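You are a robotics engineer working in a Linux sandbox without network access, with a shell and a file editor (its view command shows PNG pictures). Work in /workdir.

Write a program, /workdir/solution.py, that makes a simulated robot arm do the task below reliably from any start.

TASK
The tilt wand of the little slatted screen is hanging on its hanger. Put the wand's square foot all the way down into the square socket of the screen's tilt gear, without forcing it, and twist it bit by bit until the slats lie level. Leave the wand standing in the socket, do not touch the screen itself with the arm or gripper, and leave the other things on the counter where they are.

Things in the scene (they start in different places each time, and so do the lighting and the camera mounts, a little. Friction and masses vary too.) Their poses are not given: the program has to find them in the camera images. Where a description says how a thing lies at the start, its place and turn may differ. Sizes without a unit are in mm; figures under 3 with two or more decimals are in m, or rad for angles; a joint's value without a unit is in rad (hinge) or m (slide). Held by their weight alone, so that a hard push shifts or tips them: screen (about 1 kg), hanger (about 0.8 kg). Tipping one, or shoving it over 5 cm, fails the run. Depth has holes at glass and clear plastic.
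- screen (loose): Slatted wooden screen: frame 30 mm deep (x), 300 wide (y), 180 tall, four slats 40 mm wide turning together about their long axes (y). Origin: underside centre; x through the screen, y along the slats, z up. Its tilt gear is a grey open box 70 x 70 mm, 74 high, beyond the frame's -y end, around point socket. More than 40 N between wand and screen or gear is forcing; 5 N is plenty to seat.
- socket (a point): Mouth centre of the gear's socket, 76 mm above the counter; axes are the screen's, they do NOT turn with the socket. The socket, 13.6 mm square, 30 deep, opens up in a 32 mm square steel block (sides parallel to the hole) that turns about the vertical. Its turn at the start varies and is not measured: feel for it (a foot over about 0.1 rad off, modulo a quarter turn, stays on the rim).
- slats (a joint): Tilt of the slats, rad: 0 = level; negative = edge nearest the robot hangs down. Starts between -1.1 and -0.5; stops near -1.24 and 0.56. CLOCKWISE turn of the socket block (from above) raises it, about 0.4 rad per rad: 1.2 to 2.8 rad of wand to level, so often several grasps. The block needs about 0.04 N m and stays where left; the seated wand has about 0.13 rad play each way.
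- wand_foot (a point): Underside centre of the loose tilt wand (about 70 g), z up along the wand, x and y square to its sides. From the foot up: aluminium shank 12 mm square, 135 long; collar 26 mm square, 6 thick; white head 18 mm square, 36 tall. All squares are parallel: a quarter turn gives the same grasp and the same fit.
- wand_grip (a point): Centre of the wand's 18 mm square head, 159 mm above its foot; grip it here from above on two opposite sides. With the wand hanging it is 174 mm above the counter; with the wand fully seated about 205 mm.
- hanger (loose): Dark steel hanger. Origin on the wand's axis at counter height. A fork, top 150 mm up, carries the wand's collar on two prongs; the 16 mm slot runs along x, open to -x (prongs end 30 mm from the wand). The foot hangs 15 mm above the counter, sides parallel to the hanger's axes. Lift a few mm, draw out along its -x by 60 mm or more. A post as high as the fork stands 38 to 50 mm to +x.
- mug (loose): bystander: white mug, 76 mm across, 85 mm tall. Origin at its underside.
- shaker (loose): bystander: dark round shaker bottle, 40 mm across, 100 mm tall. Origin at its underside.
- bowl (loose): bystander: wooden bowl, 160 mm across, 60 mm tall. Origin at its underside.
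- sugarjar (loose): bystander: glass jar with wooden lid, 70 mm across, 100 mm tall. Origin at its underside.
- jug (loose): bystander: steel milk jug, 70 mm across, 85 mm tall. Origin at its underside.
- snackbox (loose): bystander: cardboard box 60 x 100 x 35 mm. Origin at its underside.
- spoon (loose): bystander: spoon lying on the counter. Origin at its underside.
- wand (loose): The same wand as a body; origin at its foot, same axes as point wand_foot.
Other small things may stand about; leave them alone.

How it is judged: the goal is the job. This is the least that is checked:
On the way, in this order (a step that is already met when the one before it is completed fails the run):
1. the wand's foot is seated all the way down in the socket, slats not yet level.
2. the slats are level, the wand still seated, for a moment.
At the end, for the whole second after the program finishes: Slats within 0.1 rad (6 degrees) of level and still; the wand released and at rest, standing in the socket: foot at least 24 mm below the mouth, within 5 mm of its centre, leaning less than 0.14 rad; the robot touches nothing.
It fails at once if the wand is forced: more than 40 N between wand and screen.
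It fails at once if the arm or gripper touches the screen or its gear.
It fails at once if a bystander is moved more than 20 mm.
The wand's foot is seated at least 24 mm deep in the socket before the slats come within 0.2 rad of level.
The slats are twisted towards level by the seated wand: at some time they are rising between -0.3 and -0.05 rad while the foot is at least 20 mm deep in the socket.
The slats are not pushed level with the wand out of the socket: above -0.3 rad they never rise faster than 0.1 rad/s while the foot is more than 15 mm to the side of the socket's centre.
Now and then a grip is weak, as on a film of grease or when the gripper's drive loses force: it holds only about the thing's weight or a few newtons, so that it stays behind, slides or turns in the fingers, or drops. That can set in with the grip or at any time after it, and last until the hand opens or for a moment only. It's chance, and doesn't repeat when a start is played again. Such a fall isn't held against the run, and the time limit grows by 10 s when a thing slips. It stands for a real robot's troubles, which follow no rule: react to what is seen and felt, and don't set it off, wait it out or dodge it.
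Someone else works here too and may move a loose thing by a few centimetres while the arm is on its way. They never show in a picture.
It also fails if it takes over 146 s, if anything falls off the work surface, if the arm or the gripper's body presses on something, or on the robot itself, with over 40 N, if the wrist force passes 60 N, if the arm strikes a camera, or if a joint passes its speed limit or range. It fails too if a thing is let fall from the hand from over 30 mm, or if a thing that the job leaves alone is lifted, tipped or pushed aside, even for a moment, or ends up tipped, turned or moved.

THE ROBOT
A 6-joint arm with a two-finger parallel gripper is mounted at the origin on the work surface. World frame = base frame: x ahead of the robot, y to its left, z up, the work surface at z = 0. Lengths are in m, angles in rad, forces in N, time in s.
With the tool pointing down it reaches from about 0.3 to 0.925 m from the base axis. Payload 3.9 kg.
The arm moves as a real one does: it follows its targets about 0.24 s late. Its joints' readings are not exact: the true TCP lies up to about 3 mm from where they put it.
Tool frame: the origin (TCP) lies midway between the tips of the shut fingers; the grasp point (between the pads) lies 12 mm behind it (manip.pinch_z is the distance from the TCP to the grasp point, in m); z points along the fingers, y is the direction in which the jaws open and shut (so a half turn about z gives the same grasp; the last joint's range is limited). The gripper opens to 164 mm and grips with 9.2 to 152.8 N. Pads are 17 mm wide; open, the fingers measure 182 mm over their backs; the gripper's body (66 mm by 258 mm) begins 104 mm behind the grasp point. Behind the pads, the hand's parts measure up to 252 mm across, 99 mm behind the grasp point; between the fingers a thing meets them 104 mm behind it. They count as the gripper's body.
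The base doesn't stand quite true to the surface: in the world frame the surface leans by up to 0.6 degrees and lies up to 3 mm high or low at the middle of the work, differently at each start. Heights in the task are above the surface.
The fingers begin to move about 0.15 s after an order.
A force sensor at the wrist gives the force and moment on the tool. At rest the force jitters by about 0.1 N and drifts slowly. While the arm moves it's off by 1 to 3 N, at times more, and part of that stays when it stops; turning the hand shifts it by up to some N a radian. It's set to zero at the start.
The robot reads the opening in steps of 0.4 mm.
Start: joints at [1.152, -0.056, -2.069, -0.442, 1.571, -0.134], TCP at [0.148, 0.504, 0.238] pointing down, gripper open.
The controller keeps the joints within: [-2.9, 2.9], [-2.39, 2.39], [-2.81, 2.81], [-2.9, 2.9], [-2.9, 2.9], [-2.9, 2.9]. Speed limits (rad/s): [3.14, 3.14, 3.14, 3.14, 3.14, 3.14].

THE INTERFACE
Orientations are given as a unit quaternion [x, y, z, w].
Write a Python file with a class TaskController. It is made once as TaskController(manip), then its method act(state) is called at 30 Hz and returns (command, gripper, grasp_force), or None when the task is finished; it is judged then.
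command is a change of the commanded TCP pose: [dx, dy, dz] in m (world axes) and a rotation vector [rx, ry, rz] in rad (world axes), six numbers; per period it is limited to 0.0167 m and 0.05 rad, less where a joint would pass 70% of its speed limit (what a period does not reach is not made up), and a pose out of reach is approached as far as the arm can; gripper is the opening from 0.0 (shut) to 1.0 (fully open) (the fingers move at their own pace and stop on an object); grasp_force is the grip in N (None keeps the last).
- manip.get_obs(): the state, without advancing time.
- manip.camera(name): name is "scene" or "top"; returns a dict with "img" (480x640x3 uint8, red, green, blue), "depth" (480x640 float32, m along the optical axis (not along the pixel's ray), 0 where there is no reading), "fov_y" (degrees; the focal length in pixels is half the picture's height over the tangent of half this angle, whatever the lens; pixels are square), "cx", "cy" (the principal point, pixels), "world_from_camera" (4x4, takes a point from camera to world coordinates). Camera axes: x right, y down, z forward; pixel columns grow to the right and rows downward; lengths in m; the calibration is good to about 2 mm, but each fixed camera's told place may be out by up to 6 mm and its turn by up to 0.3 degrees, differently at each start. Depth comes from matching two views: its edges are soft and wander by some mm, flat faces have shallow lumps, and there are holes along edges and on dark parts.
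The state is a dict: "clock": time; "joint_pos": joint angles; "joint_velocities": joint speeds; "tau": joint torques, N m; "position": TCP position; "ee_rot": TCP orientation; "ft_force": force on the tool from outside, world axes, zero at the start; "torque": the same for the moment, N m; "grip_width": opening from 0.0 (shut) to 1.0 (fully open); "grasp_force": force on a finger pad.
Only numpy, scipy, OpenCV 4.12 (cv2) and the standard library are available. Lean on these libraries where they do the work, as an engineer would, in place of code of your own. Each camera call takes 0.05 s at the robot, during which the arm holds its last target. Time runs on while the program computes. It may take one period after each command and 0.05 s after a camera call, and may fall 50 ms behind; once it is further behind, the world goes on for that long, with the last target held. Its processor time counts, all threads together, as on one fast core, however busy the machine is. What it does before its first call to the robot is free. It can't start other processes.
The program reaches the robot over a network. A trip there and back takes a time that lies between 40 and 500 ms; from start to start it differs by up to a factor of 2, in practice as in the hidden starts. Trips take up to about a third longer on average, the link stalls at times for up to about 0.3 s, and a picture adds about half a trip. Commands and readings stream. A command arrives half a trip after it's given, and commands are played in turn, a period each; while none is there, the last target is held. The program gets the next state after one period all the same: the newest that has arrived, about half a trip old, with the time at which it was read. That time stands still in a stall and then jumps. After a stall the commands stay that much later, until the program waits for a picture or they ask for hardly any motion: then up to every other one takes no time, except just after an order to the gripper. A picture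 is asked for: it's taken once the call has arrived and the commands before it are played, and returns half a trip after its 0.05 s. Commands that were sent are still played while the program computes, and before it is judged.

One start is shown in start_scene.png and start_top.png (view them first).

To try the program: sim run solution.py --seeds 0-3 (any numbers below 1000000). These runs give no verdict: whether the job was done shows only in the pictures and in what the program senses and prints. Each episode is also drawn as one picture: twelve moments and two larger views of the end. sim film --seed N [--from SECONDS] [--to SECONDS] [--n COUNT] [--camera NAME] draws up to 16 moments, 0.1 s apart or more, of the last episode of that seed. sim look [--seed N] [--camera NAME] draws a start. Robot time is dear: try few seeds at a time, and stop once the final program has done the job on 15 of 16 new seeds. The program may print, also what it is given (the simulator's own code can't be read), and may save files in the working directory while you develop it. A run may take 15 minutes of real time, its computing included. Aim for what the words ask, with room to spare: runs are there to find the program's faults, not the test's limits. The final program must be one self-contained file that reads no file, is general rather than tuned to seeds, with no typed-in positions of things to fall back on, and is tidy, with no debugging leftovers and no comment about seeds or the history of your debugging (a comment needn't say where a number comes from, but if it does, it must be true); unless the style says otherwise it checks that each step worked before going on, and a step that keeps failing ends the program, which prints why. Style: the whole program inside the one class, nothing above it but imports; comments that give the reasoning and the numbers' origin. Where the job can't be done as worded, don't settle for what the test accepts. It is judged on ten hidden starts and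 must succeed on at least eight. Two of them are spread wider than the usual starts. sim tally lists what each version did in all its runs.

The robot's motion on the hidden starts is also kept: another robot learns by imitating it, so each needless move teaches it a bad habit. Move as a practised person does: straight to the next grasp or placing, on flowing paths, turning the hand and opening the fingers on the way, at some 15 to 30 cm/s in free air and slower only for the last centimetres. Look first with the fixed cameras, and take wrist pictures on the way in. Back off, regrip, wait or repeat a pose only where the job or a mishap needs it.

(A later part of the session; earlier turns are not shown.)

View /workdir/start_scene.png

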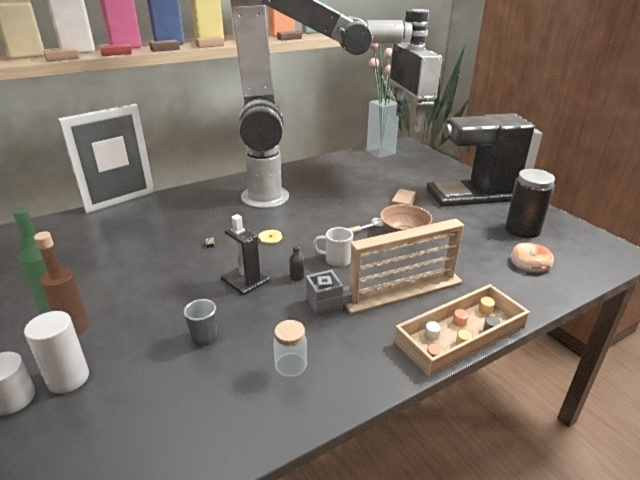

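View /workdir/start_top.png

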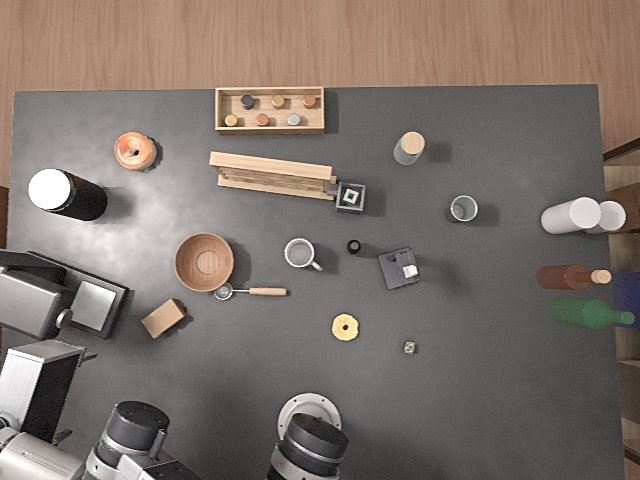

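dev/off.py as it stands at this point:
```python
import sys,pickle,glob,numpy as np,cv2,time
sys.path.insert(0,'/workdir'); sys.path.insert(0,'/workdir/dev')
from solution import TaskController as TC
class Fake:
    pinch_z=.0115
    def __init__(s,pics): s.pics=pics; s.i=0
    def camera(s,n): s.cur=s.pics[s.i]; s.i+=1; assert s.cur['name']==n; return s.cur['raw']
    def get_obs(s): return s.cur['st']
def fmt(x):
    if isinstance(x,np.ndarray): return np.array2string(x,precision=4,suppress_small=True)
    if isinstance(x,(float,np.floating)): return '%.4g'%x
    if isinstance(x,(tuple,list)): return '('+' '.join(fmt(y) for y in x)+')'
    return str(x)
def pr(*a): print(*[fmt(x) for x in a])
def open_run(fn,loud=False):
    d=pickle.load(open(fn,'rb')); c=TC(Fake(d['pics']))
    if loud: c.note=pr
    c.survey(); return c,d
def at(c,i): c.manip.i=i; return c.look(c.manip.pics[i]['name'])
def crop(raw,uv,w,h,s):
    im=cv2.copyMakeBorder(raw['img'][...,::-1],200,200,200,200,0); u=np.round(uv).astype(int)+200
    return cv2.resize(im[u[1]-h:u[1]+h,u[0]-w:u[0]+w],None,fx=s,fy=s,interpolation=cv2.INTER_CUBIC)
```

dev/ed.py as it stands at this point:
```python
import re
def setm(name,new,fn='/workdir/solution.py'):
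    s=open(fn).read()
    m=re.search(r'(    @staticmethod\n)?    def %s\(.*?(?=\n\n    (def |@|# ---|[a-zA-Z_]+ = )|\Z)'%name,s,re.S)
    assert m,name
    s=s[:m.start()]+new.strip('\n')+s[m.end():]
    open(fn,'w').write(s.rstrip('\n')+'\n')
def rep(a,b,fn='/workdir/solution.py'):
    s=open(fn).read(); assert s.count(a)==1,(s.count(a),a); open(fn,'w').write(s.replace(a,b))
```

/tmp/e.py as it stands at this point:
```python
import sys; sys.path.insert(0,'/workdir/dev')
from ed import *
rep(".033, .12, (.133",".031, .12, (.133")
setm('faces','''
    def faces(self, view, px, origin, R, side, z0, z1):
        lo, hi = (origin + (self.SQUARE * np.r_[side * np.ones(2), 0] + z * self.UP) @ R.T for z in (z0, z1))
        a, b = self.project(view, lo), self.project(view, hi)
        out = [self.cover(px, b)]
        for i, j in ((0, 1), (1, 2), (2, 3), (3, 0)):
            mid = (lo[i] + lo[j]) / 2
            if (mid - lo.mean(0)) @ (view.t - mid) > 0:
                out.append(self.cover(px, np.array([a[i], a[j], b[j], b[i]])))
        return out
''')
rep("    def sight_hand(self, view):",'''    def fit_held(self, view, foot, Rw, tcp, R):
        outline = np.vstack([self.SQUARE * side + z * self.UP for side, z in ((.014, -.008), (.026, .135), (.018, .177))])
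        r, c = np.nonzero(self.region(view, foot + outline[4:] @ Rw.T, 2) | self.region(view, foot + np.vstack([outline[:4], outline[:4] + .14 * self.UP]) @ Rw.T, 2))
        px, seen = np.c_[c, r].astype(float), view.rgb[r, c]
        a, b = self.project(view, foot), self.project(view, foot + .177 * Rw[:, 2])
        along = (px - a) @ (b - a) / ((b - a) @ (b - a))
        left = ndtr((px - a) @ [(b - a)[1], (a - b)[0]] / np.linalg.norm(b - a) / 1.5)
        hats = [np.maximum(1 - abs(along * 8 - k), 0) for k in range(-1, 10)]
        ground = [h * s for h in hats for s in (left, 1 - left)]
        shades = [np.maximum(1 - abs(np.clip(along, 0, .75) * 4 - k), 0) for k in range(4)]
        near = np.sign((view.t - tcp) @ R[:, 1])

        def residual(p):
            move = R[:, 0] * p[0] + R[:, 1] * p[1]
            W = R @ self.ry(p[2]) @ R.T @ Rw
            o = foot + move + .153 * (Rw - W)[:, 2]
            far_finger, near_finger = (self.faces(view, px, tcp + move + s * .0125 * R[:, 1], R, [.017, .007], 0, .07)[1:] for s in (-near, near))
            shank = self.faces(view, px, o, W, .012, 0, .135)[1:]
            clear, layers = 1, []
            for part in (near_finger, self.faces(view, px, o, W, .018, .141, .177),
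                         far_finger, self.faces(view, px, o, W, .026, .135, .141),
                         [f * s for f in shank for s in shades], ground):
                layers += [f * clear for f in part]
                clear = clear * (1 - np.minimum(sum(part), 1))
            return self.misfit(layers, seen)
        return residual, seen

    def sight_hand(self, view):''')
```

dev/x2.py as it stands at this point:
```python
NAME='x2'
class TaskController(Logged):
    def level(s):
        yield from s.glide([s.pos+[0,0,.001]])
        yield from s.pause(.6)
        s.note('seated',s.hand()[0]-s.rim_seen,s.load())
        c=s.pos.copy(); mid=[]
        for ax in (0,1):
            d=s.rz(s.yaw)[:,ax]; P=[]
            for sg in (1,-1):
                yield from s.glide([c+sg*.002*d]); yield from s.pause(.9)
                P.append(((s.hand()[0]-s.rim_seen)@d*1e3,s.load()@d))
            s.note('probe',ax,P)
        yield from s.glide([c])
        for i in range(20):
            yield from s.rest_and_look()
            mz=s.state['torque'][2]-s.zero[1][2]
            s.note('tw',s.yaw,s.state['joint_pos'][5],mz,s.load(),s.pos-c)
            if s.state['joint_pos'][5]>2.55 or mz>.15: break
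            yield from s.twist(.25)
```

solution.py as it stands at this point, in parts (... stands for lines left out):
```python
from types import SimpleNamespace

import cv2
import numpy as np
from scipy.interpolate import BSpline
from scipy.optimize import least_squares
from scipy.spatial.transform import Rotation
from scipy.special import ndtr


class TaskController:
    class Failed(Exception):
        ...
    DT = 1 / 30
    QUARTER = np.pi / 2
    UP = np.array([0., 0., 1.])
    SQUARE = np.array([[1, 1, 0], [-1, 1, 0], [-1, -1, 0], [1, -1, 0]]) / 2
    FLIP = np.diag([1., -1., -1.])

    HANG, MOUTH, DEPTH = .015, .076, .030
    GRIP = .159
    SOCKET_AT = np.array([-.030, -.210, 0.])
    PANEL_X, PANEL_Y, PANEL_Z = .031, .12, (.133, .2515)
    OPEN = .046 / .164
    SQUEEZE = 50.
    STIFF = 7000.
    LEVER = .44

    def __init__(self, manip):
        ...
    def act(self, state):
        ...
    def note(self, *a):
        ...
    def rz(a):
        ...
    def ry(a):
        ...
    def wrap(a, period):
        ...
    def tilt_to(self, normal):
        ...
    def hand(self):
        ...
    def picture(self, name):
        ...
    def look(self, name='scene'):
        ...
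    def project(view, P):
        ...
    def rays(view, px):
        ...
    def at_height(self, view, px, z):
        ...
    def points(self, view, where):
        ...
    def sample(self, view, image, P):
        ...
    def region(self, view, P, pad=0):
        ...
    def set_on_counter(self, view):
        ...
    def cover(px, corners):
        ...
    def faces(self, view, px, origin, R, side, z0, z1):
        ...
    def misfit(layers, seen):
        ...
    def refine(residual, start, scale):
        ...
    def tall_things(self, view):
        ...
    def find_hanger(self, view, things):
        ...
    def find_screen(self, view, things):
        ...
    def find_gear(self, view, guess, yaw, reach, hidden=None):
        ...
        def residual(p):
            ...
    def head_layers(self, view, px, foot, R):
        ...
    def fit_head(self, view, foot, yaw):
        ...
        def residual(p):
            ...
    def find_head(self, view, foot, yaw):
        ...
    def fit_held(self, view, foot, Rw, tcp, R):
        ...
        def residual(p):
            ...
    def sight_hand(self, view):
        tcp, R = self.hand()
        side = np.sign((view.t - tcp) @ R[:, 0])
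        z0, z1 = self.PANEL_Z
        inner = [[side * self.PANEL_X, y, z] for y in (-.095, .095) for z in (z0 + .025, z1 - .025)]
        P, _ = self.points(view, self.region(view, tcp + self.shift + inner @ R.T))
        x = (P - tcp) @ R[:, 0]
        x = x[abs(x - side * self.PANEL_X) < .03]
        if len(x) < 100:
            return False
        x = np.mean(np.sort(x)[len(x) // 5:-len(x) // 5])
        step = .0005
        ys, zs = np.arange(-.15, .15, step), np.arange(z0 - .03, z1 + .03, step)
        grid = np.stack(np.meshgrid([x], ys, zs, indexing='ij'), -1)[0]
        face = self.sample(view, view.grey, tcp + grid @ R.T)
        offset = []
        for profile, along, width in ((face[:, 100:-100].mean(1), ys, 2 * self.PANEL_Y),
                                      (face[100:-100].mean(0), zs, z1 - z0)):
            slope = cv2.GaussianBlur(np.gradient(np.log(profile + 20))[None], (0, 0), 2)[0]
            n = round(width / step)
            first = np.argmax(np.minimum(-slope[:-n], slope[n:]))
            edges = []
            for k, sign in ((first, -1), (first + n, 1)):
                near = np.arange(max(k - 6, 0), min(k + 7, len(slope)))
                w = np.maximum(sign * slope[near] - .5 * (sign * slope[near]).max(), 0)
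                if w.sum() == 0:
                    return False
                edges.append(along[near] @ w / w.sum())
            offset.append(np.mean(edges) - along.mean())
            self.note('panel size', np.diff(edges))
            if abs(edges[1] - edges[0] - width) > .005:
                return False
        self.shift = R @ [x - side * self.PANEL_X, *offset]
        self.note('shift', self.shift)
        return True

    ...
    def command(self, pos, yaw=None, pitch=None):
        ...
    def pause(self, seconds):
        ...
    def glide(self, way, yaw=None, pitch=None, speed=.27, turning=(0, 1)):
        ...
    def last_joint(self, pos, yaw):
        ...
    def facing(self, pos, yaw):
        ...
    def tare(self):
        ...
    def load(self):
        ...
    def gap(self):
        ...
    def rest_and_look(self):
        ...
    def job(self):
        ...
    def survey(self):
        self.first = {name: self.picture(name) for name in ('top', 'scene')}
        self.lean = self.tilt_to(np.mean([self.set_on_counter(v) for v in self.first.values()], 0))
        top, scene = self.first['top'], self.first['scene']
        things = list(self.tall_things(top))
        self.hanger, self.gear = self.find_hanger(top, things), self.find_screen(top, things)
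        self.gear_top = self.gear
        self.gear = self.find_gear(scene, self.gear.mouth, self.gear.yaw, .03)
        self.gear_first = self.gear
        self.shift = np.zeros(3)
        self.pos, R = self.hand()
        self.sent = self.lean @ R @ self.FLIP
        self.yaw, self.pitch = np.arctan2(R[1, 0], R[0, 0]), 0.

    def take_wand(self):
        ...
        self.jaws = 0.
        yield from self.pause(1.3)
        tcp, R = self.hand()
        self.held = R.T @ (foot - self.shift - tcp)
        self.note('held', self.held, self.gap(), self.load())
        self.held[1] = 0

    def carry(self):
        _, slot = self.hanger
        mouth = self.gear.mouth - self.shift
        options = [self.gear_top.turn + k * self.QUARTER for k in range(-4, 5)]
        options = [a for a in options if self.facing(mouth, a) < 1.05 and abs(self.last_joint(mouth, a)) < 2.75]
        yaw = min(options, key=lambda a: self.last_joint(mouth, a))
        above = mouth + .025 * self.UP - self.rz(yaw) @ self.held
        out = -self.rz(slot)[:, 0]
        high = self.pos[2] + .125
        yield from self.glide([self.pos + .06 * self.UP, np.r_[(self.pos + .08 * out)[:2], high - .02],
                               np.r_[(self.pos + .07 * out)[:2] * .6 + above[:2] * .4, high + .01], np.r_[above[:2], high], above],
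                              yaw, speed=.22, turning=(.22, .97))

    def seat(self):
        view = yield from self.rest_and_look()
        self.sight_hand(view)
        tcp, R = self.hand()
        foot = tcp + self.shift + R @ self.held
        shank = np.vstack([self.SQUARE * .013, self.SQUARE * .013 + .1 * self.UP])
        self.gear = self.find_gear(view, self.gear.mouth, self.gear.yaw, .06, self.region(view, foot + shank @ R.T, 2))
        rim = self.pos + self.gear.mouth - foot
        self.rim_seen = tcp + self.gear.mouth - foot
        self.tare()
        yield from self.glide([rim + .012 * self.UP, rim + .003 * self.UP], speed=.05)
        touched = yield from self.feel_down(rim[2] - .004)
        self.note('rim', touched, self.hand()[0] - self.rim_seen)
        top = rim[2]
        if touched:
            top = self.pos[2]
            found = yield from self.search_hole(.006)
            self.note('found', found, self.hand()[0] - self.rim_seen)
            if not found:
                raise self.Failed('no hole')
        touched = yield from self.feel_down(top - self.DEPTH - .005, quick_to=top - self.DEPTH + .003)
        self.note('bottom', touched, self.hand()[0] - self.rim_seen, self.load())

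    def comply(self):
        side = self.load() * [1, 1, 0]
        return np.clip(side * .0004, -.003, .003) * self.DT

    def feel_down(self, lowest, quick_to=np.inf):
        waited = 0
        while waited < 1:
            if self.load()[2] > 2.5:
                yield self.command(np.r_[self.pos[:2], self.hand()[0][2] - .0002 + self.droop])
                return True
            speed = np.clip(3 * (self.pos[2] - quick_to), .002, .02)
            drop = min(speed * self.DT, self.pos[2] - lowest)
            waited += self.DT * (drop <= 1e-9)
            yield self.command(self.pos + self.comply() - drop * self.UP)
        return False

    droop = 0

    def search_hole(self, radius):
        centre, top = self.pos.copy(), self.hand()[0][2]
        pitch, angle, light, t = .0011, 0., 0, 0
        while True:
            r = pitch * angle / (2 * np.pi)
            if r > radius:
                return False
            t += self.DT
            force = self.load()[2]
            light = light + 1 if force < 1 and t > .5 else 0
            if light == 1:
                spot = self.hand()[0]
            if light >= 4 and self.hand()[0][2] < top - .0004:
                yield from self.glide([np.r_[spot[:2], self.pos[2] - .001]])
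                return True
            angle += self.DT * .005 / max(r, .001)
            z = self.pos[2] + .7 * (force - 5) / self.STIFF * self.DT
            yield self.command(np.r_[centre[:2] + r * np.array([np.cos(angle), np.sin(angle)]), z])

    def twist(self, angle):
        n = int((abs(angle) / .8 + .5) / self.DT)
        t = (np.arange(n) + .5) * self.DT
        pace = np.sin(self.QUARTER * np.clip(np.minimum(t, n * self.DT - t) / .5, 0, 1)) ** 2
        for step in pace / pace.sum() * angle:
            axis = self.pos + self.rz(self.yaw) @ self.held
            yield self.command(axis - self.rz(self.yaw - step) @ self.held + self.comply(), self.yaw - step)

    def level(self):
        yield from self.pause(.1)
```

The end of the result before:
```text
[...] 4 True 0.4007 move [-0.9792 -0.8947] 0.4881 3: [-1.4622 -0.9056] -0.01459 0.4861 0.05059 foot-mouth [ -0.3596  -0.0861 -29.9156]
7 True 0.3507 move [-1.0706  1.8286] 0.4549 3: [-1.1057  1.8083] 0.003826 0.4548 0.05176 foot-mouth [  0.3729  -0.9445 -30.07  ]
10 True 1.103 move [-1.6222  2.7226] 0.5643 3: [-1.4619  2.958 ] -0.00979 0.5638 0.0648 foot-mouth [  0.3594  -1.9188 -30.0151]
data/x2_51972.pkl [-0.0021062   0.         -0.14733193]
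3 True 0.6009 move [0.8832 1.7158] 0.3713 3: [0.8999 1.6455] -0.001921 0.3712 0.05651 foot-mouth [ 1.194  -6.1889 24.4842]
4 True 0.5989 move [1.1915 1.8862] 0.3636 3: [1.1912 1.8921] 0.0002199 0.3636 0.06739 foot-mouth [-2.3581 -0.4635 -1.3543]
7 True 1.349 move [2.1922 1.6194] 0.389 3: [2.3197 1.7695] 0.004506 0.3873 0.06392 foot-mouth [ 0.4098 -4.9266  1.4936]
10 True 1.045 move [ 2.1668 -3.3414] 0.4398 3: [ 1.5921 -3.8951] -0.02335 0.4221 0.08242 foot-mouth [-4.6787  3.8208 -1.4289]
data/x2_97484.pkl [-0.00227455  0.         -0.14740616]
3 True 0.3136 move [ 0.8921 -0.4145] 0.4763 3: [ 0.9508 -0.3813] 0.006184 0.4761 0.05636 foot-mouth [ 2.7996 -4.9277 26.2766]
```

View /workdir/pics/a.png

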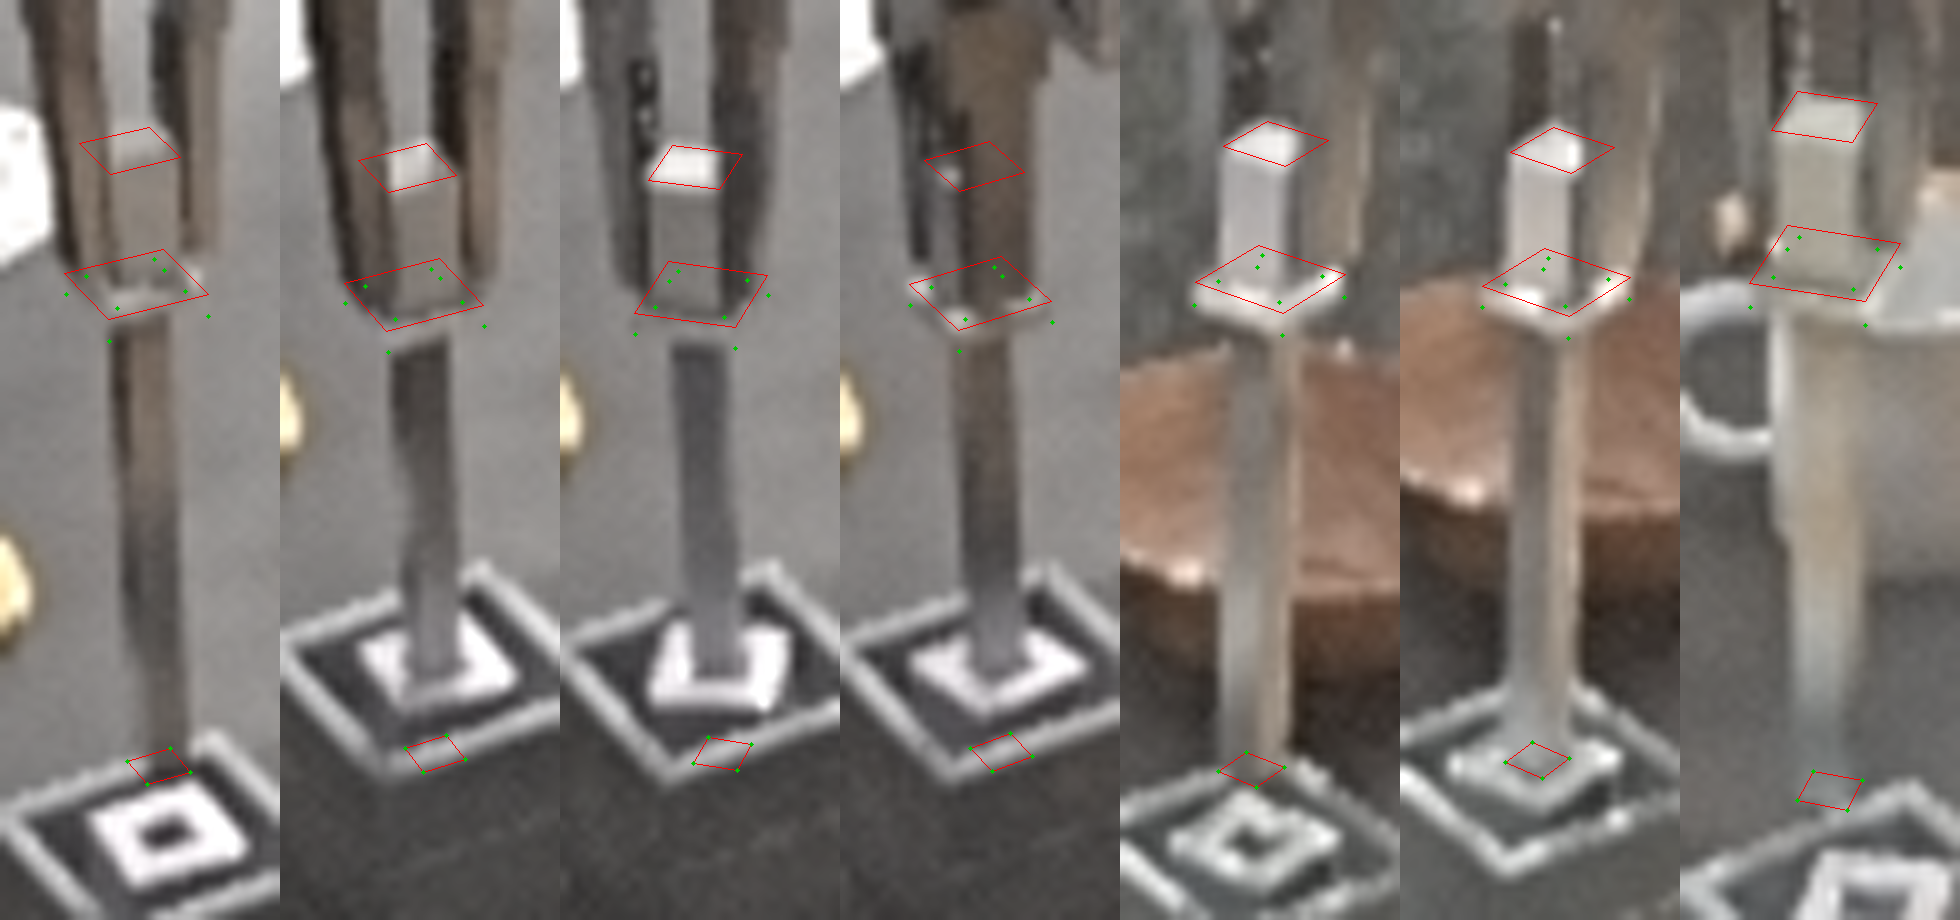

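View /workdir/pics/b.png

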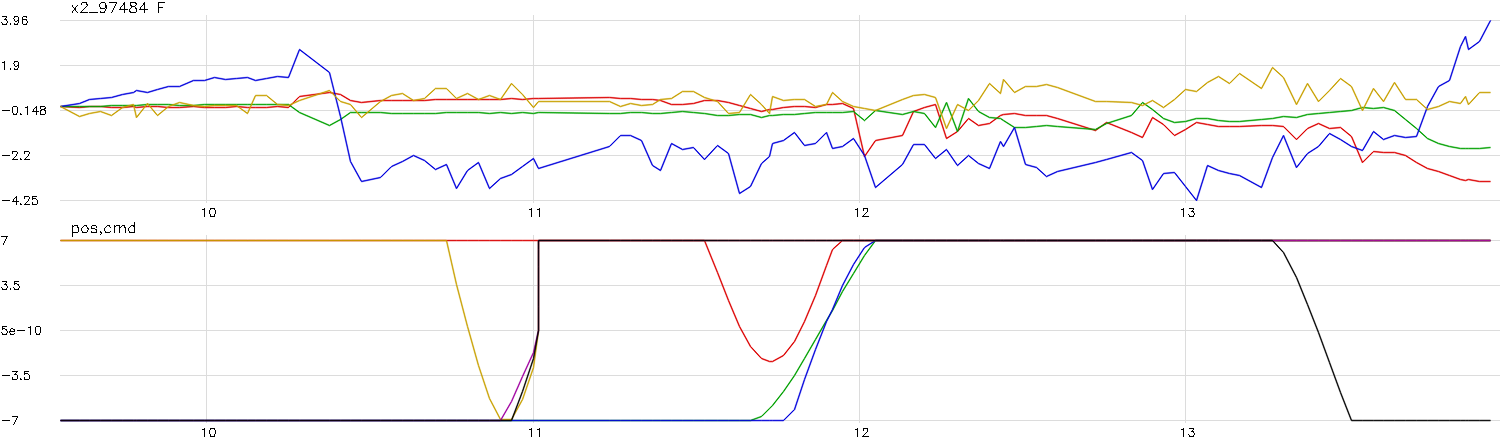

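```bash
cd /workdir; sim film --seed 8 --from 10 --to 15 --n 16; cat > dev/a8.py <<'E'
from off import *
for fn in ['data/x2_7294.pkl','data/x2_51972.pkl']:
    c,d=open_run(fn); N=[]; c.note=lambda *a:N.append(a)
    for i in range(2,len(d['pics'])):
        v=at(c,i); N.clear(); c.shift=np.zeros(3); ok=c.sight_hand(v); tcp,R=c.hand(); dx,dy,_=v.t-tcp; az=np.arctan2(dy,dx)
        f=c.wrap(np.arctan2(R[1,0],R[0,0])-az,2*np.pi)
        pr(i,ok,f,np.round(c.rz(-az)@c.shift*1e3,2),[n[1]*1e3 for n in N[:2]])
d=pickle.load(open('data/x2_97484.pkl','rb'))
for l in d['log']:
    if 13.3<l[3]['clock']<14.2: pr(l[3]['clock'],l[3]['position'],l[3]['ft_force'].round(1),l[3]['torque'].round(2),l[3]['joint_velocities'].round(2))
E
python3 dev/a8.py
```

```text
picture: /workdir/pics/part_0_8.png
2 True 0.2603 [-0.89  2.21 -1.55] ([240.7322] [118.4675])
3 True 0.3991 [-2.19  1.11 -3.3 ] ([240.7099] [118.5853])
4 True 0.3996 [-2.81  1.14 -3.74] ([241.1589] [118.6085])
5 True 0.1499 [-2.36  0.82 -3.66] ([241.138] [117.8572])
6 True -0.1005 [-2.05  0.41 -4.14] ([240.923] [118.2823])
7 True -0.3507 [-1.52  0.04 -3.77] ([240.8481] [117.8992])
8 True -0.6012 [-1.38 -0.23 -3.93] ([240.1407] [117.8325])
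9 True -0.8517 [-1.58 -0.86 -3.87] ([239.0742] [117.6773])
10 True -1.102 [-1.63 -1.12 -3.82] ([239.1596] [117.3699])
11 True -1.352 [ 4.93  0.26 -4.15] ([239.1693] [117.8363])
12 False -1.602 [0. 0. 0.] ()
13 True -1.852 [-8.56  2.18 -5.3 ] ([238.5093] [119.1402])
14 True -2.102 [-4.06  2.38 -3.22] ([239.6106] [118.2174])
15 True -2.351 [-1.99  0.91 -3.5 ] ([237.5667] [118.5681])
16 True -2.601 [-2.39  1.13 -3.77] ([240.0062] [118.7939])
2 True 0.4801 [-1.82  3.68  0.33] ([238.4055] [118.0012])
3 True 2.542 [-1.01 -1.24 -0.53] ([237.7309] [117.1735])
4 True 2.544 [-1.61 -0.98 -1.7 ] ([238.0854] [117.1202])
5 True 2.294 [-0.4 -1.1 -1.3] ([236.9795] [117.3316])
6 True 2.044 [ 1.98 -1.47 -0.39] ([236.6565] [116.715])
7 True 1.795 [ 4.53 -1.69  1.08] ([239.4935] [116.928])
8 False 1.544 [0. 0. 0.] ()
9 True 1.294 [-7.44  1.32 -3.19] ([238.4412] [118.4467])
10 True 1.044 [-3.75  1.31 -1.8 ] ([238.4418] [117.5191])
11 True 0.7941 [-2.88  1.25 -1.44] ([237.3235] [117.4452])
12 True 0.5441 [-2.02  0.84 -1.51] ([239.1744] [117.5629])
13 True 0.2941 [-1.33  0.68 -1.41] ([239.7698] [117.569])
14 True 0.04389 [-1.06  0.24 -1.51] ([239.8325] [118.2109])
15 True -0.2062 [-1.09 -0.23 -1.62] ([239.3672] [117.6123])
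16 True -0.4562 [-0.42 -0.51 -1.33] ([238.6064] [117.1965])
17 True -0.7063 [ 0.26 -0.42 -1.29] ([237.173] [116.983])
18 True -0.9561 [ 0.13 -0.75 -1.49] ([236.1943] [117.1288])
19 True -1.206 [ 2.62 -1.43 -0.1 ] ([237.5781] [116.8537])
20 True -1.456 [-14.8   -3.19   1.39] ([239.8082] [117.6997])
21 False -1.706 [0. 0. 0.] ()
22 True -1.956 [-5.69  1.3  -2.48] ([238.9985] [118.0878])
13.34 [ 0.5579 -0.1841  0.2932] [-1.6  0.8 -1. ] [-0.11  0.79 -0.02] [ 0.15  0.22  0.23  0.01  0.   -0.99]
13.38 [ 0.5617 -0.1826  0.293 ] [-2.6  0.5 -0.4] [-0.05  0.57 -0.  ] [ 0.15  0.23  0.23  0.    0.   -0.97]
13.41 [ 0.5655 -0.1812  0.2929] [-1.3 -0.5 -0.1] [-0.02  0.46 -0.02] [ 0.15  0.23  0.23  0.    0.   -0.96]
13.44 [ 0.5693 -0.1797  0.2928] [-1.5 -0.1  0.5] [-0.    0.56 -0.01] [ 0.15  0.23  0.23  0.   -0.   -0.94]
13.47 [ 0.5731 -0.1782  0.2926] [-1.3 -0.4  0.3] [0.01 0.55 0.  ] [ 0.14  0.23  0.23  0.01  0.   -0.92]
13.51 [ 0.5769 -0.1767  0.2923] [ 0.2 -1.1 -0.1] [ 0.04  0.73 -0.  ] [ 0.14  0.23  0.23  0.01 -0.   -0.89]
13.54 [ 0.5806 -0.1753  0.292 ] [-1.2 -0.9 -0.3] [ 0.1   1.24 -0.03] [ 0.14  0.23  0.23  0.02 -0.   -0.87]
13.57 [ 0.5843 -0.1737  0.2916] [-2.4 -0.3  0.6] [ 0.08  1.02 -0.01] [ 0.14  0.23  0.23  0.    0.   -0.85]
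13.61 [ 0.5881 -0.1722  0.2912] [-1.1  0.5  0.2] [ 0.09  1.05 -0.02] [ 0.14  0.23  0.23  0.   -0.   -0.82]
13.64 [ 0.5919 -0.1708  0.2908] [-0.9  0.7  0.4] [ 0.03  1.04 -0.  ] [ 0.14  0.23  0.23  0.    0.   -0.79]
13.68 [ 0.5957 -0.1693  0.2905] [-1.5  0.3  0.3] [-0.14  1.11 -0.02] [ 0.14  0.23  0.23 -0.   -0.   -0.76]
13.71 [ 0.5994 -0.1679  0.29  ] [-2.8 -0.2  0.4] [-0.32  1.25 -0.02] [ 0.13  0.23  0.23 -0.   -0.   -0.73]
13.74 [ 0.6032 -0.1666  0.2896] [-3.5 -1.2  1.8] [-0.53  1.36 -0.03] [ 0.13  0.23  0.23 -0.   -0.02 -0.7 ]
13.78 [ 0.6068 -0.1652  0.289 ] [-2.4 -0.3  2.6] [-0.62  1.42 -0.02] [ 0.13  0.24  0.23  0.   -0.01 -0.67]
13.81 [ 0.6104 -0.1639  0.2883] [-1.4 -1.2  2.9] [-0.68  1.51 -0.02] [ 0.13  0.24  0.22 -0.   -0.01 -0.63]
13.84 [ 0.6141 -0.1625  0.2876] [-2.7 -1.7  4.5] [-0.73  1.58 -0.02] [ 0.13  0.24  0.22 -0.02 -0.01 -0.6 ]
13.86 [ 0.616  -0.1619  0.2873] [-3.1 -2.1  5. ] [-0.73  1.6  -0.01] [ 0.13  0.24  0.22 -0.02 -0.01 -0.58]
13.86 [ 0.616  -0.1619  0.2873] [-3.1 -2.1  5. ] [-0.73  1.6  -0.01] [ 0.13  0.24  0.22 -0.02 -0.01 -0.58]
13.87 [ 0.6169 -0.1615  0.2871] [-3.1 -2.   4.3] [-0.73  1.59 -0.02] [ 0.13  0.24  0.22 -0.02 -0.   -0.57]
13.9 [ 0.6207 -0.1602  0.2864] [-2.3 -0.7  4.7] [-0.73  1.62 -0.01] [ 0.12  0.24  0.22 -0.03 -0.   -0.53]
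13.93 [ 0.6245 -0.1587  0.2856] [-2.7 -0.6  5.7] [-0.71  1.63 -0.01] [ 0.12  0.24  0.21 -0.04 -0.   -0.49]
13.97 [ 0.6282 -0.1574  0.2846] [-2.8 -1.7  5.8] [-0.66  1.61  0.01] [ 0.12  0.24  0.2  -0.04  0.   -0.45]
14 [ 0.6319 -0.156   0.2836] [-2.3 -1.3  6.2] [-0.66  1.6   0.01] [ 0.12  0.24  0.19 -0.05  0.   -0.4 ]
14.03 [ 0.6355 -0.1541  0.2821] [-1.   1.5  0.4] [0.34 0.29 0.01] [ 0.12  0.24  0.17 -0.06  0.05 -0.36]
14.13 [ 0.6454 -0.1496  0.2767] [-0.3  0.5 -0.3] [ 0.01 -0.03  0.01] [ 0.1   0.23  0.13 -0.11 -0.   -0.22]
14.17 [ 0.6485 -0.1484  0.2749] [ 0.9  0.4 -0.3] [ 0.01 -0.04  0.01] [ 0.09  0.22  0.11 -0.12  0.   -0.18]
```

View /workdir/pics/part_0_8.png

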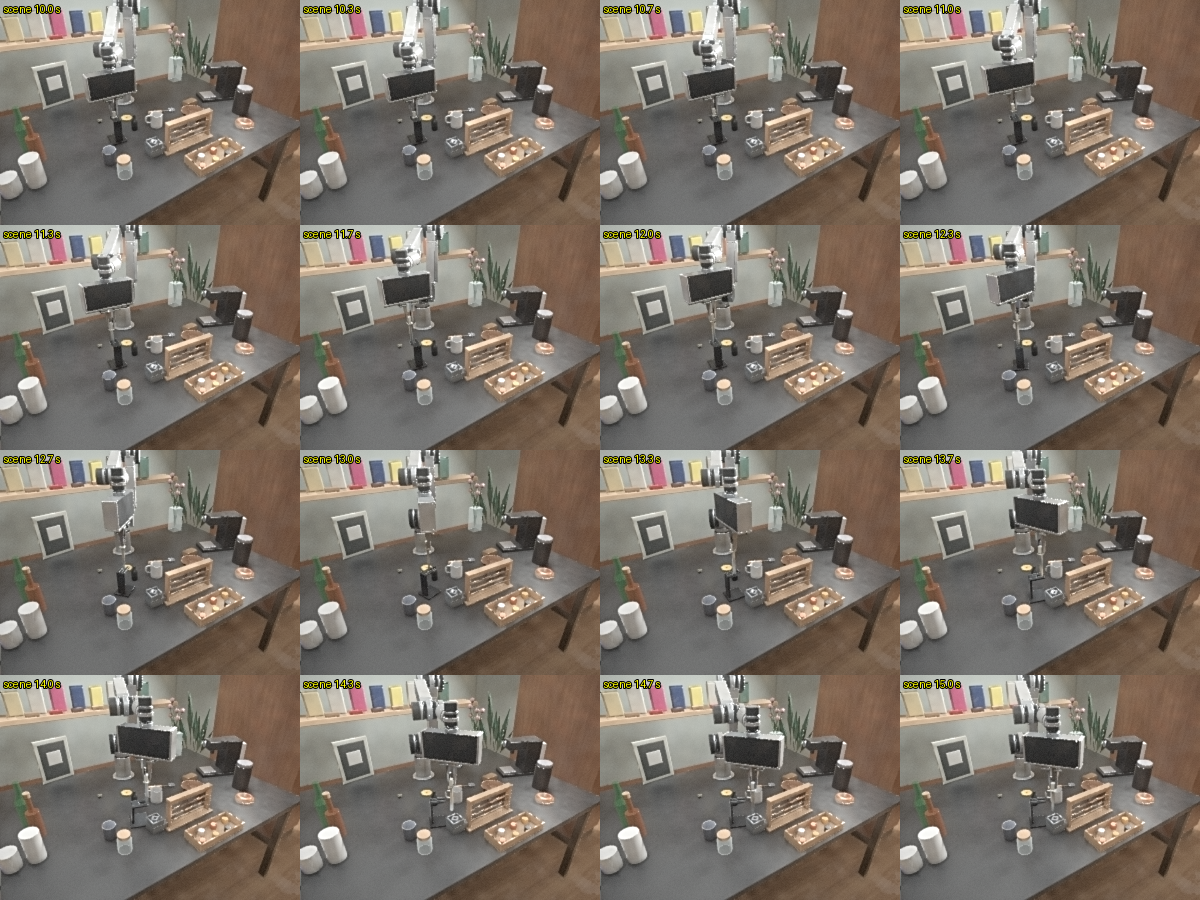

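```bash
cd /workdir; cp solution.py dev/v0.py; cat > /tmp/e.py <<'E'
import sys,re; sys.path.insert(0,'/workdir/dev')
from ed import *
rep(".031, .12, (.133",".0325, .12, (.133")
rep("    GRIP = .159\n","    GRIP = .156\n")
rep("from scipy.optimize","from scipy.ndimage import gaussian_filter1d\nfrom scipy.optimize")
setm('glide','''
    def curve(self, way):
        way = np.vstack([self.pos, way])
        degree = min(len(way) - 1, 2)
        knots = np.r_[[0] * degree, np.linspace(0, 1, len(way) - degree + 1), [1] * degree]
        return BSpline(knots, way, degree)(np.linspace(0, 1, 200))

    def glide(self, way, yaw=None, pitch=None, speed=.28, turning=(0, 1)):
        path = self.curve(way)
        ds = np.linalg.norm(np.diff(path, axis=0), axis=1) + 1e-7
        arc = np.r_[0, np.cumsum(ds)]
        start = np.array([self.yaw, self.pitch])
        change = np.array([self.yaw if yaw is None else yaw, self.pitch if pitch is None else pitch]) - start
        s = np.clip((arc / arc[-1] - turning[0]) / (turning[1] - turning[0]), 0, 1)
        poses = np.c_[path, start + np.outer(s * s * (3 - 2 * s), change)]
        bend = np.linalg.norm(np.gradient(np.diff(path, axis=0) / ds[:, None], axis=0), axis=1) / ds
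        v = np.minimum(speed, np.sqrt(1. / (bend + 1e-6)))
        v = np.minimum(v, 1.2 * ds / (np.linalg.norm(np.diff(poses[:, 3:], axis=0), axis=1) + 1e-9))
        mid = arc[1:] - ds / 2
        v = np.sqrt((np.r_[0, v, 0] ** 2 + 2 * .6 * abs(mid[:, None] - np.r_[0, mid, arc[-1]])).min(1))
        time = np.r_[0, np.cumsum(ds / v)]
        done = gaussian_filter1d(np.interp(np.arange(-.13, time[-1] + .16, self.DT), time, arc), 2, mode='nearest', truncate=2)
        for d in np.r_[done[1:-1], arc[-1]]:
            pose = np.array([np.interp(d, arc, axis) for axis in poses.T])
            yield self.command(pose[:3], *pose[3:])
''')
setm('take_wand','''
    def socket_yaw(self):
        mouth = self.gear.mouth
        options = [self.turn + k * self.QUARTER for k in range(-4, 5)]
        options = [a for a in options if self.facing(mouth, a) < .95 and abs(self.last_joint(mouth, a)) < 1.6]
        return max(options)

    def take_wand(self):
        foot, slot = self.hanger
        reach = (self.GRIP - self.manip.pinch_z) * self.UP
        yaw = min((slot + k * self.QUARTER for k in range(-4, 5)),
                  key=lambda a: abs(a - self.socket_yaw()) + 9 * (self.facing(foot, a) > .95))
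        above = foot + reach + .055 * self.UP
        mid = (self.pos + above) / 2
        mid = np.r_[mid[:2] * max(1, .45 / np.hypot(*mid[:2])), .3]
        self.jaws = self.OPEN
        yield from self.glide([mid, above + .06 * self.UP, above], yaw)
        view = yield from self.rest_and_look()
        self.sight_hand(view)
        foot, seen = self.find_head(view, foot, slot)
        self.hanger = foot - self.shift, slot
        tcp, _ = self.hand()
        goal = self.pos + foot + reach - self.shift - tcp
        self.tare()
        yield from self.glide([goal + .03 * self.UP, goal], speed=.1)
        self.jaws = 0.
        yield from self.pause(1.3)
        tcp, R = self.hand()
        self.held = R.T @ (foot - self.shift - tcp)
        self.note('held', self.held, self.gap(), self.load(), self.facing(foot, yaw), yaw, self.socket_yaw())
        self.held[1] = 0
''')
rep("        self.gear_first = self.gear\n","        self.turn = self.gear_top.turn + .25 * self.wrap(self.gear.turn - self.gear_top.turn, self.QUARTER)\n")
setm('carry','''
    def carry(self):
        foot, slot = self.hanger
        yaw = self.socket_yaw()
        above = self.gear.mouth - self.shift + .025 * self.UP - self.rz(yaw) @ self.held
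        out = self.pos - .075 * self.rz(slot)[:, 0]
        fork = foot + np.mgrid[-.03:.051:.01, -.02:.021:.02, 0:1].reshape(3, -1).T @ self.rz(slot).T
        for height in (.14, .185):
            z = height - self.held[2]
            way = [self.pos + .05 * self.UP, np.r_[out[:2], z - .03], np.r_[.7 * out[:2] + .3 * above[:2], z + .005],
                   np.r_[above[:2], z], above]
            path = self.curve(way)[80:]
            if np.linalg.norm(path[:, None, :2] - fork[:, :2], axis=2).min() > .028:
                break
        self.note('carry', height)
        yield from self.glide(way, yaw, speed=.25, turning=(.25, .95))
''')
setm('seat','''
    def seat(self):
        view = yield from self.rest_and_look()
        self.sight_hand(view)
        tcp, R = self.hand()
        foot = tcp + self.shift + R @ self.held
        shank = np.vstack([self.SQUARE * .013, self.SQUARE * .013 + .1 * self.UP])
        self.gear = self.find_gear(view, self.gear.mouth, self.gear.yaw, .06, self.region(view, foot + shank @ R.T, 2))
        self.slack = self.pos - tcp
        rim = tcp + self.gear.mouth - foot - .0005 * self.UP
        self.rim_seen = rim.copy()
        self.tare()
        rim += self.slack
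        yield from self.glide([rim + .012 * self.UP, rim + .0015 * self.UP], speed=.05)
        touched = yield from self.feel_down(rim[2] - .0045)
        self.note('rim', touched, self.at() - rim)
        top = rim[2]
        if touched:
            top = self.at()[2]
            found = yield from self.search_hole(.004)
            self.note('found', found, self.at() - rim)
            if not found:
                raise self.Failed('no hole')
        touched = yield from self.feel_down(top - self.DEPTH - .005, quick_to=top - self.DEPTH + .0015)
        self.note('bottom', touched, self.at() - rim, self.load())

    def at(self):
        return self.hand()[0] + self.slack
''')
setm('feel_down','''
    def feel_down(self, lowest, quick_to=np.inf):
        speed = .002
        while self.at()[2] > lowest:
            if self.load()[2] > 2.5:
                yield self.command(np.r_[self.pos[:2], self.at()[2] - .0005])
                return True
            speed = np.clip(min(speed + .06 * self.DT, np.sqrt(2 * .05 * max(self.pos[2] - quick_to, 0))), .002, .025)
            yield self.command(self.pos + self.comply() - speed * self.DT * self.UP)
        return False
''')
rep("    droop = 0\n\n","")
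setm('search_hole','''
    def search_hole(self, radius):
        centre, top = self.pos[:2].copy(), self.at()[2]
        angle, free, trail = 0., 0, []
        while self.at()[2] > top - .002:
            tcp, R = self.hand()
            foot = tcp + self.slack + (R - self.rz(self.yaw) @ self.ry(self.pitch)) @ self.held
            trail.append(tcp[2])
            sunk = tcp[2] < np.median(trail[-45:]) - .0003
            free = free + 1 if self.load()[2] < 2 and (sunk or free) else 0
            if free == 1:
                spot = foot[:2]
                self.note('drop', foot - self.rim_seen - self.slack)
            if free:
                centre, angle, aim = spot, 0., spot
            else:
                rho = .0010 * angle / (2 * np.pi)
                if rho > radius:
                    return False
                r = np.hypot(rho, .001 * min(angle / 2, 1))
                angle += self.DT * .0045 / max(r, .0012)
                aim = centre + r * np.array([np.cos(angle), np.sin(angle)])
            step = np.r_[aim, self.at()[2] - (.0015 if free else .0009)] - self.pos
            yield self.command(self.pos + np.clip(step, -.0004, .0004))
        return True
''')
rep("        x = np.mean(np.sort(x)[len(x) // 5:-len(x) // 5])\n","        x = np.mean(np.sort(x)[len(x) // 5:-len(x) // 5])\n")
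E
python3 /tmp/e.py; python3 - <<'E'
s=open('/workdir/dev/x2.py').read()
s=s.replace("s.pos+[0,0,.001]","s.pos+[0,0,.001]").replace("s.twist(.25)","s.twist(.3)").replace(">2.55",">2.58")
open('/workdir/dev/x2.py','w').write(s)
E
mv data/x2_51972.pkl data/f_51972.pkl; rm data/x2_97484.pkl
cat solution.py dev/wrap.py dev/x2.py > dev/run_x2.py; time sim run dev/run_x2.py --seeds 7-10 | grep -v 'panel size\|coarse'
```

```text
seed 7: ran (47.98 s, 0.07 s of it while the program computed)
  peaks (forces smoothed over 0.04 s; joint_speed as a share of its limit): {'wrist_N': 14.96, 'joint_speed': 0.5}
  printed:
    1.0 hanger 0.2344 [ 0.5227 -0.2403  0.015 ] 0.0505
    1.0 gear 0.7805 0.4242 [0.5889 0.0547 0.076 ] [-0.0688  0.2528]
    1.0 gear 0.7287 0.4869 [0.5935 0.0558 0.076 ] [-0.0615  0.2675]
    5.8 shift [-0.0013  0.0039  0.0005]
    5.8 head 0.7412 [ 0.5232 -0.2353  0.015 ] 0.1131 0.4286
    8.1 held [-0.0005  0.0004 -0.1448] 0.0179 [-0.7495  0.58    5.5895] 0.4848 0.0505 -1.314
    8.1 carry 0.14
    11.8 shift [-0.0015  0.0013 -0.0011]
    11.8 gear 0.7129 0.4839 [0.5935 0.0555 0.076 ] [-0.057   0.2269]
    14.7 rim True [ 0.0002  0.     -0.0014]
    26.2 drop [-0.0024 -0.0007 -0.0022]
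    26.4 found True [-0.0032 -0.0022 -0.0034]
    29.3 bottom True [-0.0023 -0.0005 -0.0314] [-0.6475 -0.1615  3.4567]
    30.2 seated [-0.0022 -0.0005 -0.0315] [-0.0049 -0.0938  9.0766]
    32.9 probe 0 ((1.263 -0.6519) (-1.529 1.877))
    35.5 probe 1 ((-0.6924 -1.255) (-4.5 1.38))
    36.9 tw -1.314 1.278 -0.004539 [-0.0736  0.016   0.1073] [0. 0. 0.]
    38.8 tw -1.614 1.578 0.05491 [-1.412   0.1085  0.4832] [-0.0002 -0.      0.    ]
    40.7 tw -1.914 1.878 0.05492 [-0.5941  0.2271 -1.7979] [-0.0007  0.      0.    ]
    42.7 tw -2.214 2.178 0.0393 [-0.7762  0.564  -1.4826] [-0.0011  0.0002  0.    ]
    44.5 tw -2.514 2.478 0.04765 [-0.5025  0.7546 -0.9931] [-0.0014  0.0005  0.    ]
    46.3 tw -2.814 2.779 0.05819 [-0.271   0.8182 -1.1093] [-0.0017  0.0009  0.    ]
    key 51972
seed 8: ran (30.07 s, 0.08 s of it while the program computed)
  peaks (forces smoothed over 0.04 s; joint_speed as a share of its limit): {'wrist_N': 16.26, 'joint_speed': 0.38}
  printed:
    1.4 hanger 0.2089 [ 0.4367 -0.2555  0.015 ] -0.02273
    1.4 gear 0.8829 0.321 [ 0.66   -0.1393  0.076 ] [-0.0375  0.6923]
    1.4 gear 0.8685 0.2877 [ 0.6712 -0.1406  0.076 ] [-0.031   0.7373]
    6.3 shift [0.0056 0.0016 0.0001]
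    6.3 head 0.8877 [ 0.4477 -0.2562  0.015 ] -0.08065 0.3132
    8.5 held [-0.0003  0.0003 -0.1444] 0.01751 [-0.3927  0.3457  2.8746] 0.334 -0.02273 -0.8672
    8.5 carry 0.185
    12.4 shift [ 0.0056 -0.0006  0.0002]
    12.4 gear 0.8126 0.3147 [ 0.6712 -0.1406  0.076 ] [-0.0293  0.7475]
    15.1 rim True [ 0.0002 -0.     -0.0007]
    28.1 found False [ 0.003  -0.0029 -0.0012]
    Stopped: no hole
    key 97484
seed 9: ran (45.21 s, 0.1 s of it while the program computed)
  peaks (forces smoothed over 0.04 s; joint_speed as a share of its limit): {'wrist_N': 11.87, 'joint_speed': 0.22}
  printed:
    1.0 hanger 0.2966 [ 0.5203 -0.35    0.015 ] -0.1677
    1.0 gear 0.778 0.4142 [ 0.6039 -0.0716  0.076 ] [0.1144 1.2769]
    1.0 gear 0.611 0.4833 [ 0.5931 -0.0703  0.076 ] [0.118  1.2886]
    6.2 shift [-0.0062  0.0053  0.0001]
    6.2 head 0.9368 [ 0.509  -0.3455  0.015 ] -0.1867 0.2632
    8.5 held [-0.0004  0.0003 -0.1446] 0.0179 [-0.8335  0.7173  5.3663] 0.1177 -0.1677 -0.2909
    8.5 carry 0.14
    12.0 shift [-0.0072  0.0042  0.0004]
    12.0 gear 0.5739 0.4848 [ 0.5928 -0.0704  0.076 ] [0.1239 1.3007]
    16.4 rim False [-0.0001  0.0001 -0.0046]
    19.0 bottom True [ 0.0002 -0.0003 -0.0299] [-0.5221  0.2124  3.4457]
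    20.1 seated [ 0.0002 -0.0002 -0.0299] [-0.5167  0.3065  9.3326]
    22.6 probe 0 ((1.605 -1.525) (-1.705 1.388))
    25.2 probe 1 ((1.576 -1.931) (-1.334 1.88))
    26.7 tw -0.2909 0.05232 -0.009229 [0.0033 0.001  0.0122] [0. 0. 0.]
    28.6 tw -0.5909 0.3522 0.04816 [-0.9223 -1.9584  0.5147] [-0.0001 -0.0001  0.    ]
    30.5 tw -0.8909 0.6507 0.03936 [-0.3488 -0.9999  1.8213] [-0.0004 -0.0009  0.    ]
    32.4 tw -1.191 0.9505 0.04582 [-0.3697 -0.5763 -0.4436] [-0.0005 -0.0013  0.    ]
    34.2 tw -1.491 1.25 0.03493 [-1.0034 -0.4802  0.666 ] [-0.0007 -0.0015  0.    ]
    36.0 tw -1.791 1.549 0.03853 [-1.2424 -0.3181  0.0961] [-0.0012 -0.0016  0.    ]
    37.9 tw -2.091 1.849 0.03103 [-1.2726 -0.2078 -0.0544] [-0.0017 -0.0017  0.    ]
    39.8 tw -2.391 2.149 0.03229 [-1.1799  0.2207  0.3933] [-0.0022 -0.0017  0.    ]
    41.7 tw -2.691 2.449 0.01447 [-1.1001  0.6151  0.2331] [-0.0027 -0.0015  0.    ]
    43.6 tw -2.991 2.749 0.02828 [-0.8504  1.2229 -0.0179] [-0.0031 -0.0011  0.    ]
    key 80091
seed 10: ran (57.21 s, 0.07 s of it while the program computed)
  peaks (forces smoothed over 0.04 s; joint_speed as a share of its limit): {'wrist_N': 17.62, 'joint_speed': 0.23}
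  printed:
    0.8 hanger 0.2121 [ 0.5018 -0.4576  0.015 ] -0.197
    0.8 gear 0.8877 0.3897 [ 0.5622 -0.0408  0.076 ] [-0.1478  0.1548]
    0.8 gear 0.7678 0.398 [ 0.5666 -0.0363  0.076 ] [-0.1398  0.1706]
    6.3 shift [ 0.0003  0.0066 -0.0023]
    6.3 head 0.9031 [ 0.5057 -0.4517  0.015 ] -0.1876 0.2672
    8.5 held [-0.0003  0.0004 -0.1443] 0.0179 [-0.6497  0.6841  5.8851] 0.01997 -0.197 0.1588
    8.5 carry 0.14
    12.4 shift [-0.0008  0.0047 -0.0031]
    12.4 gear 0.74 0.378 [ 0.5667 -0.0363  0.076 ] [-0.1326  0.1937]
    15.2 rim True [ 0.0003  0.0001 -0.001 ]
    26.6 drop [-0.0021 -0.     -0.0017]
    26.9 found True [-0.0033 -0.0018 -0.003 ]
    29.7 bottom True [-0.0016  0.     -0.0309] [-0.3289 -0.8305  3.6216]
    30.6 seated [-0.0012 -0.0003 -0.031 ] [-1.2474  0.1011 11.9693]
    33.3 probe 0 ((-0.3515 -2.004) (-3.903 1.284))
    35.9 probe 1 ((1.125 -1.713) (-1.882 1.625))
    37.2 tw 0.1588 -0.3614 -0.0111 [ 0.005  -0.0205  0.2493] [0. 0. 0.]
    39.0 tw -0.1412 -0.06174 0.04807 [-0.2072 -1.7849 -0.1901] [ 0.     -0.0002  0.    ]
    40.9 tw -0.4412 0.2373 0.03561 [-0.3414 -0.6697  0.105 ] [-0.0001 -0.0008  0.    ]
    42.8 tw -0.7412 0.5371 0.03634 [-0.7013 -0.6392 -0.0544] [-0.0002 -0.0011  0.    ]
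    44.6 tw -1.041 0.8366 0.04088 [-0.6979 -0.8062 -0.3912] [-0.0005 -0.0014  0.    ]
    46.5 tw -1.341 1.136 0.04119 [-1.1921 -0.9108  0.4437] [-0.0008 -0.0017  0.    ]
    48.4 tw -1.641 1.435 0.03947 [-1.1914 -0.5932 -0.0741] [-0.0013 -0.002   0.    ]
    50.2 tw -1.941 1.735 0.02439 [-1.2818 -0.2304 -0.1066] [-0.0017 -0.0022  0.    ]
    52.0 tw -2.241 2.034 0.03218 [-1.2184  0.0977  0.2613] [-0.0022 -0.0022  0.    ]
    53.8 tw -2.541 2.334 0.03267 [-1.0912  0.5478  0.1219] [-0.0027 -0.0021  0.    ]
    55.6 tw -2.841 2.634 0.01557 [-0.8446  1.029   0.1431] [-0.0031 -0.0019  0.    ]
    key 6675
seed 7 drawn, picture: /workdir/pics/film_16_7.png
seed 8 drawn, picture: /workdir/pics/film_16_8.png
seed 9 drawn, picture: /workdir/pics/film_16_9.png
seed 10 drawn, picture: /workdir/pics/film_16_10.png
4 run

real	1m27.375s
user	0m0.061s
sys	0m0.000s
```

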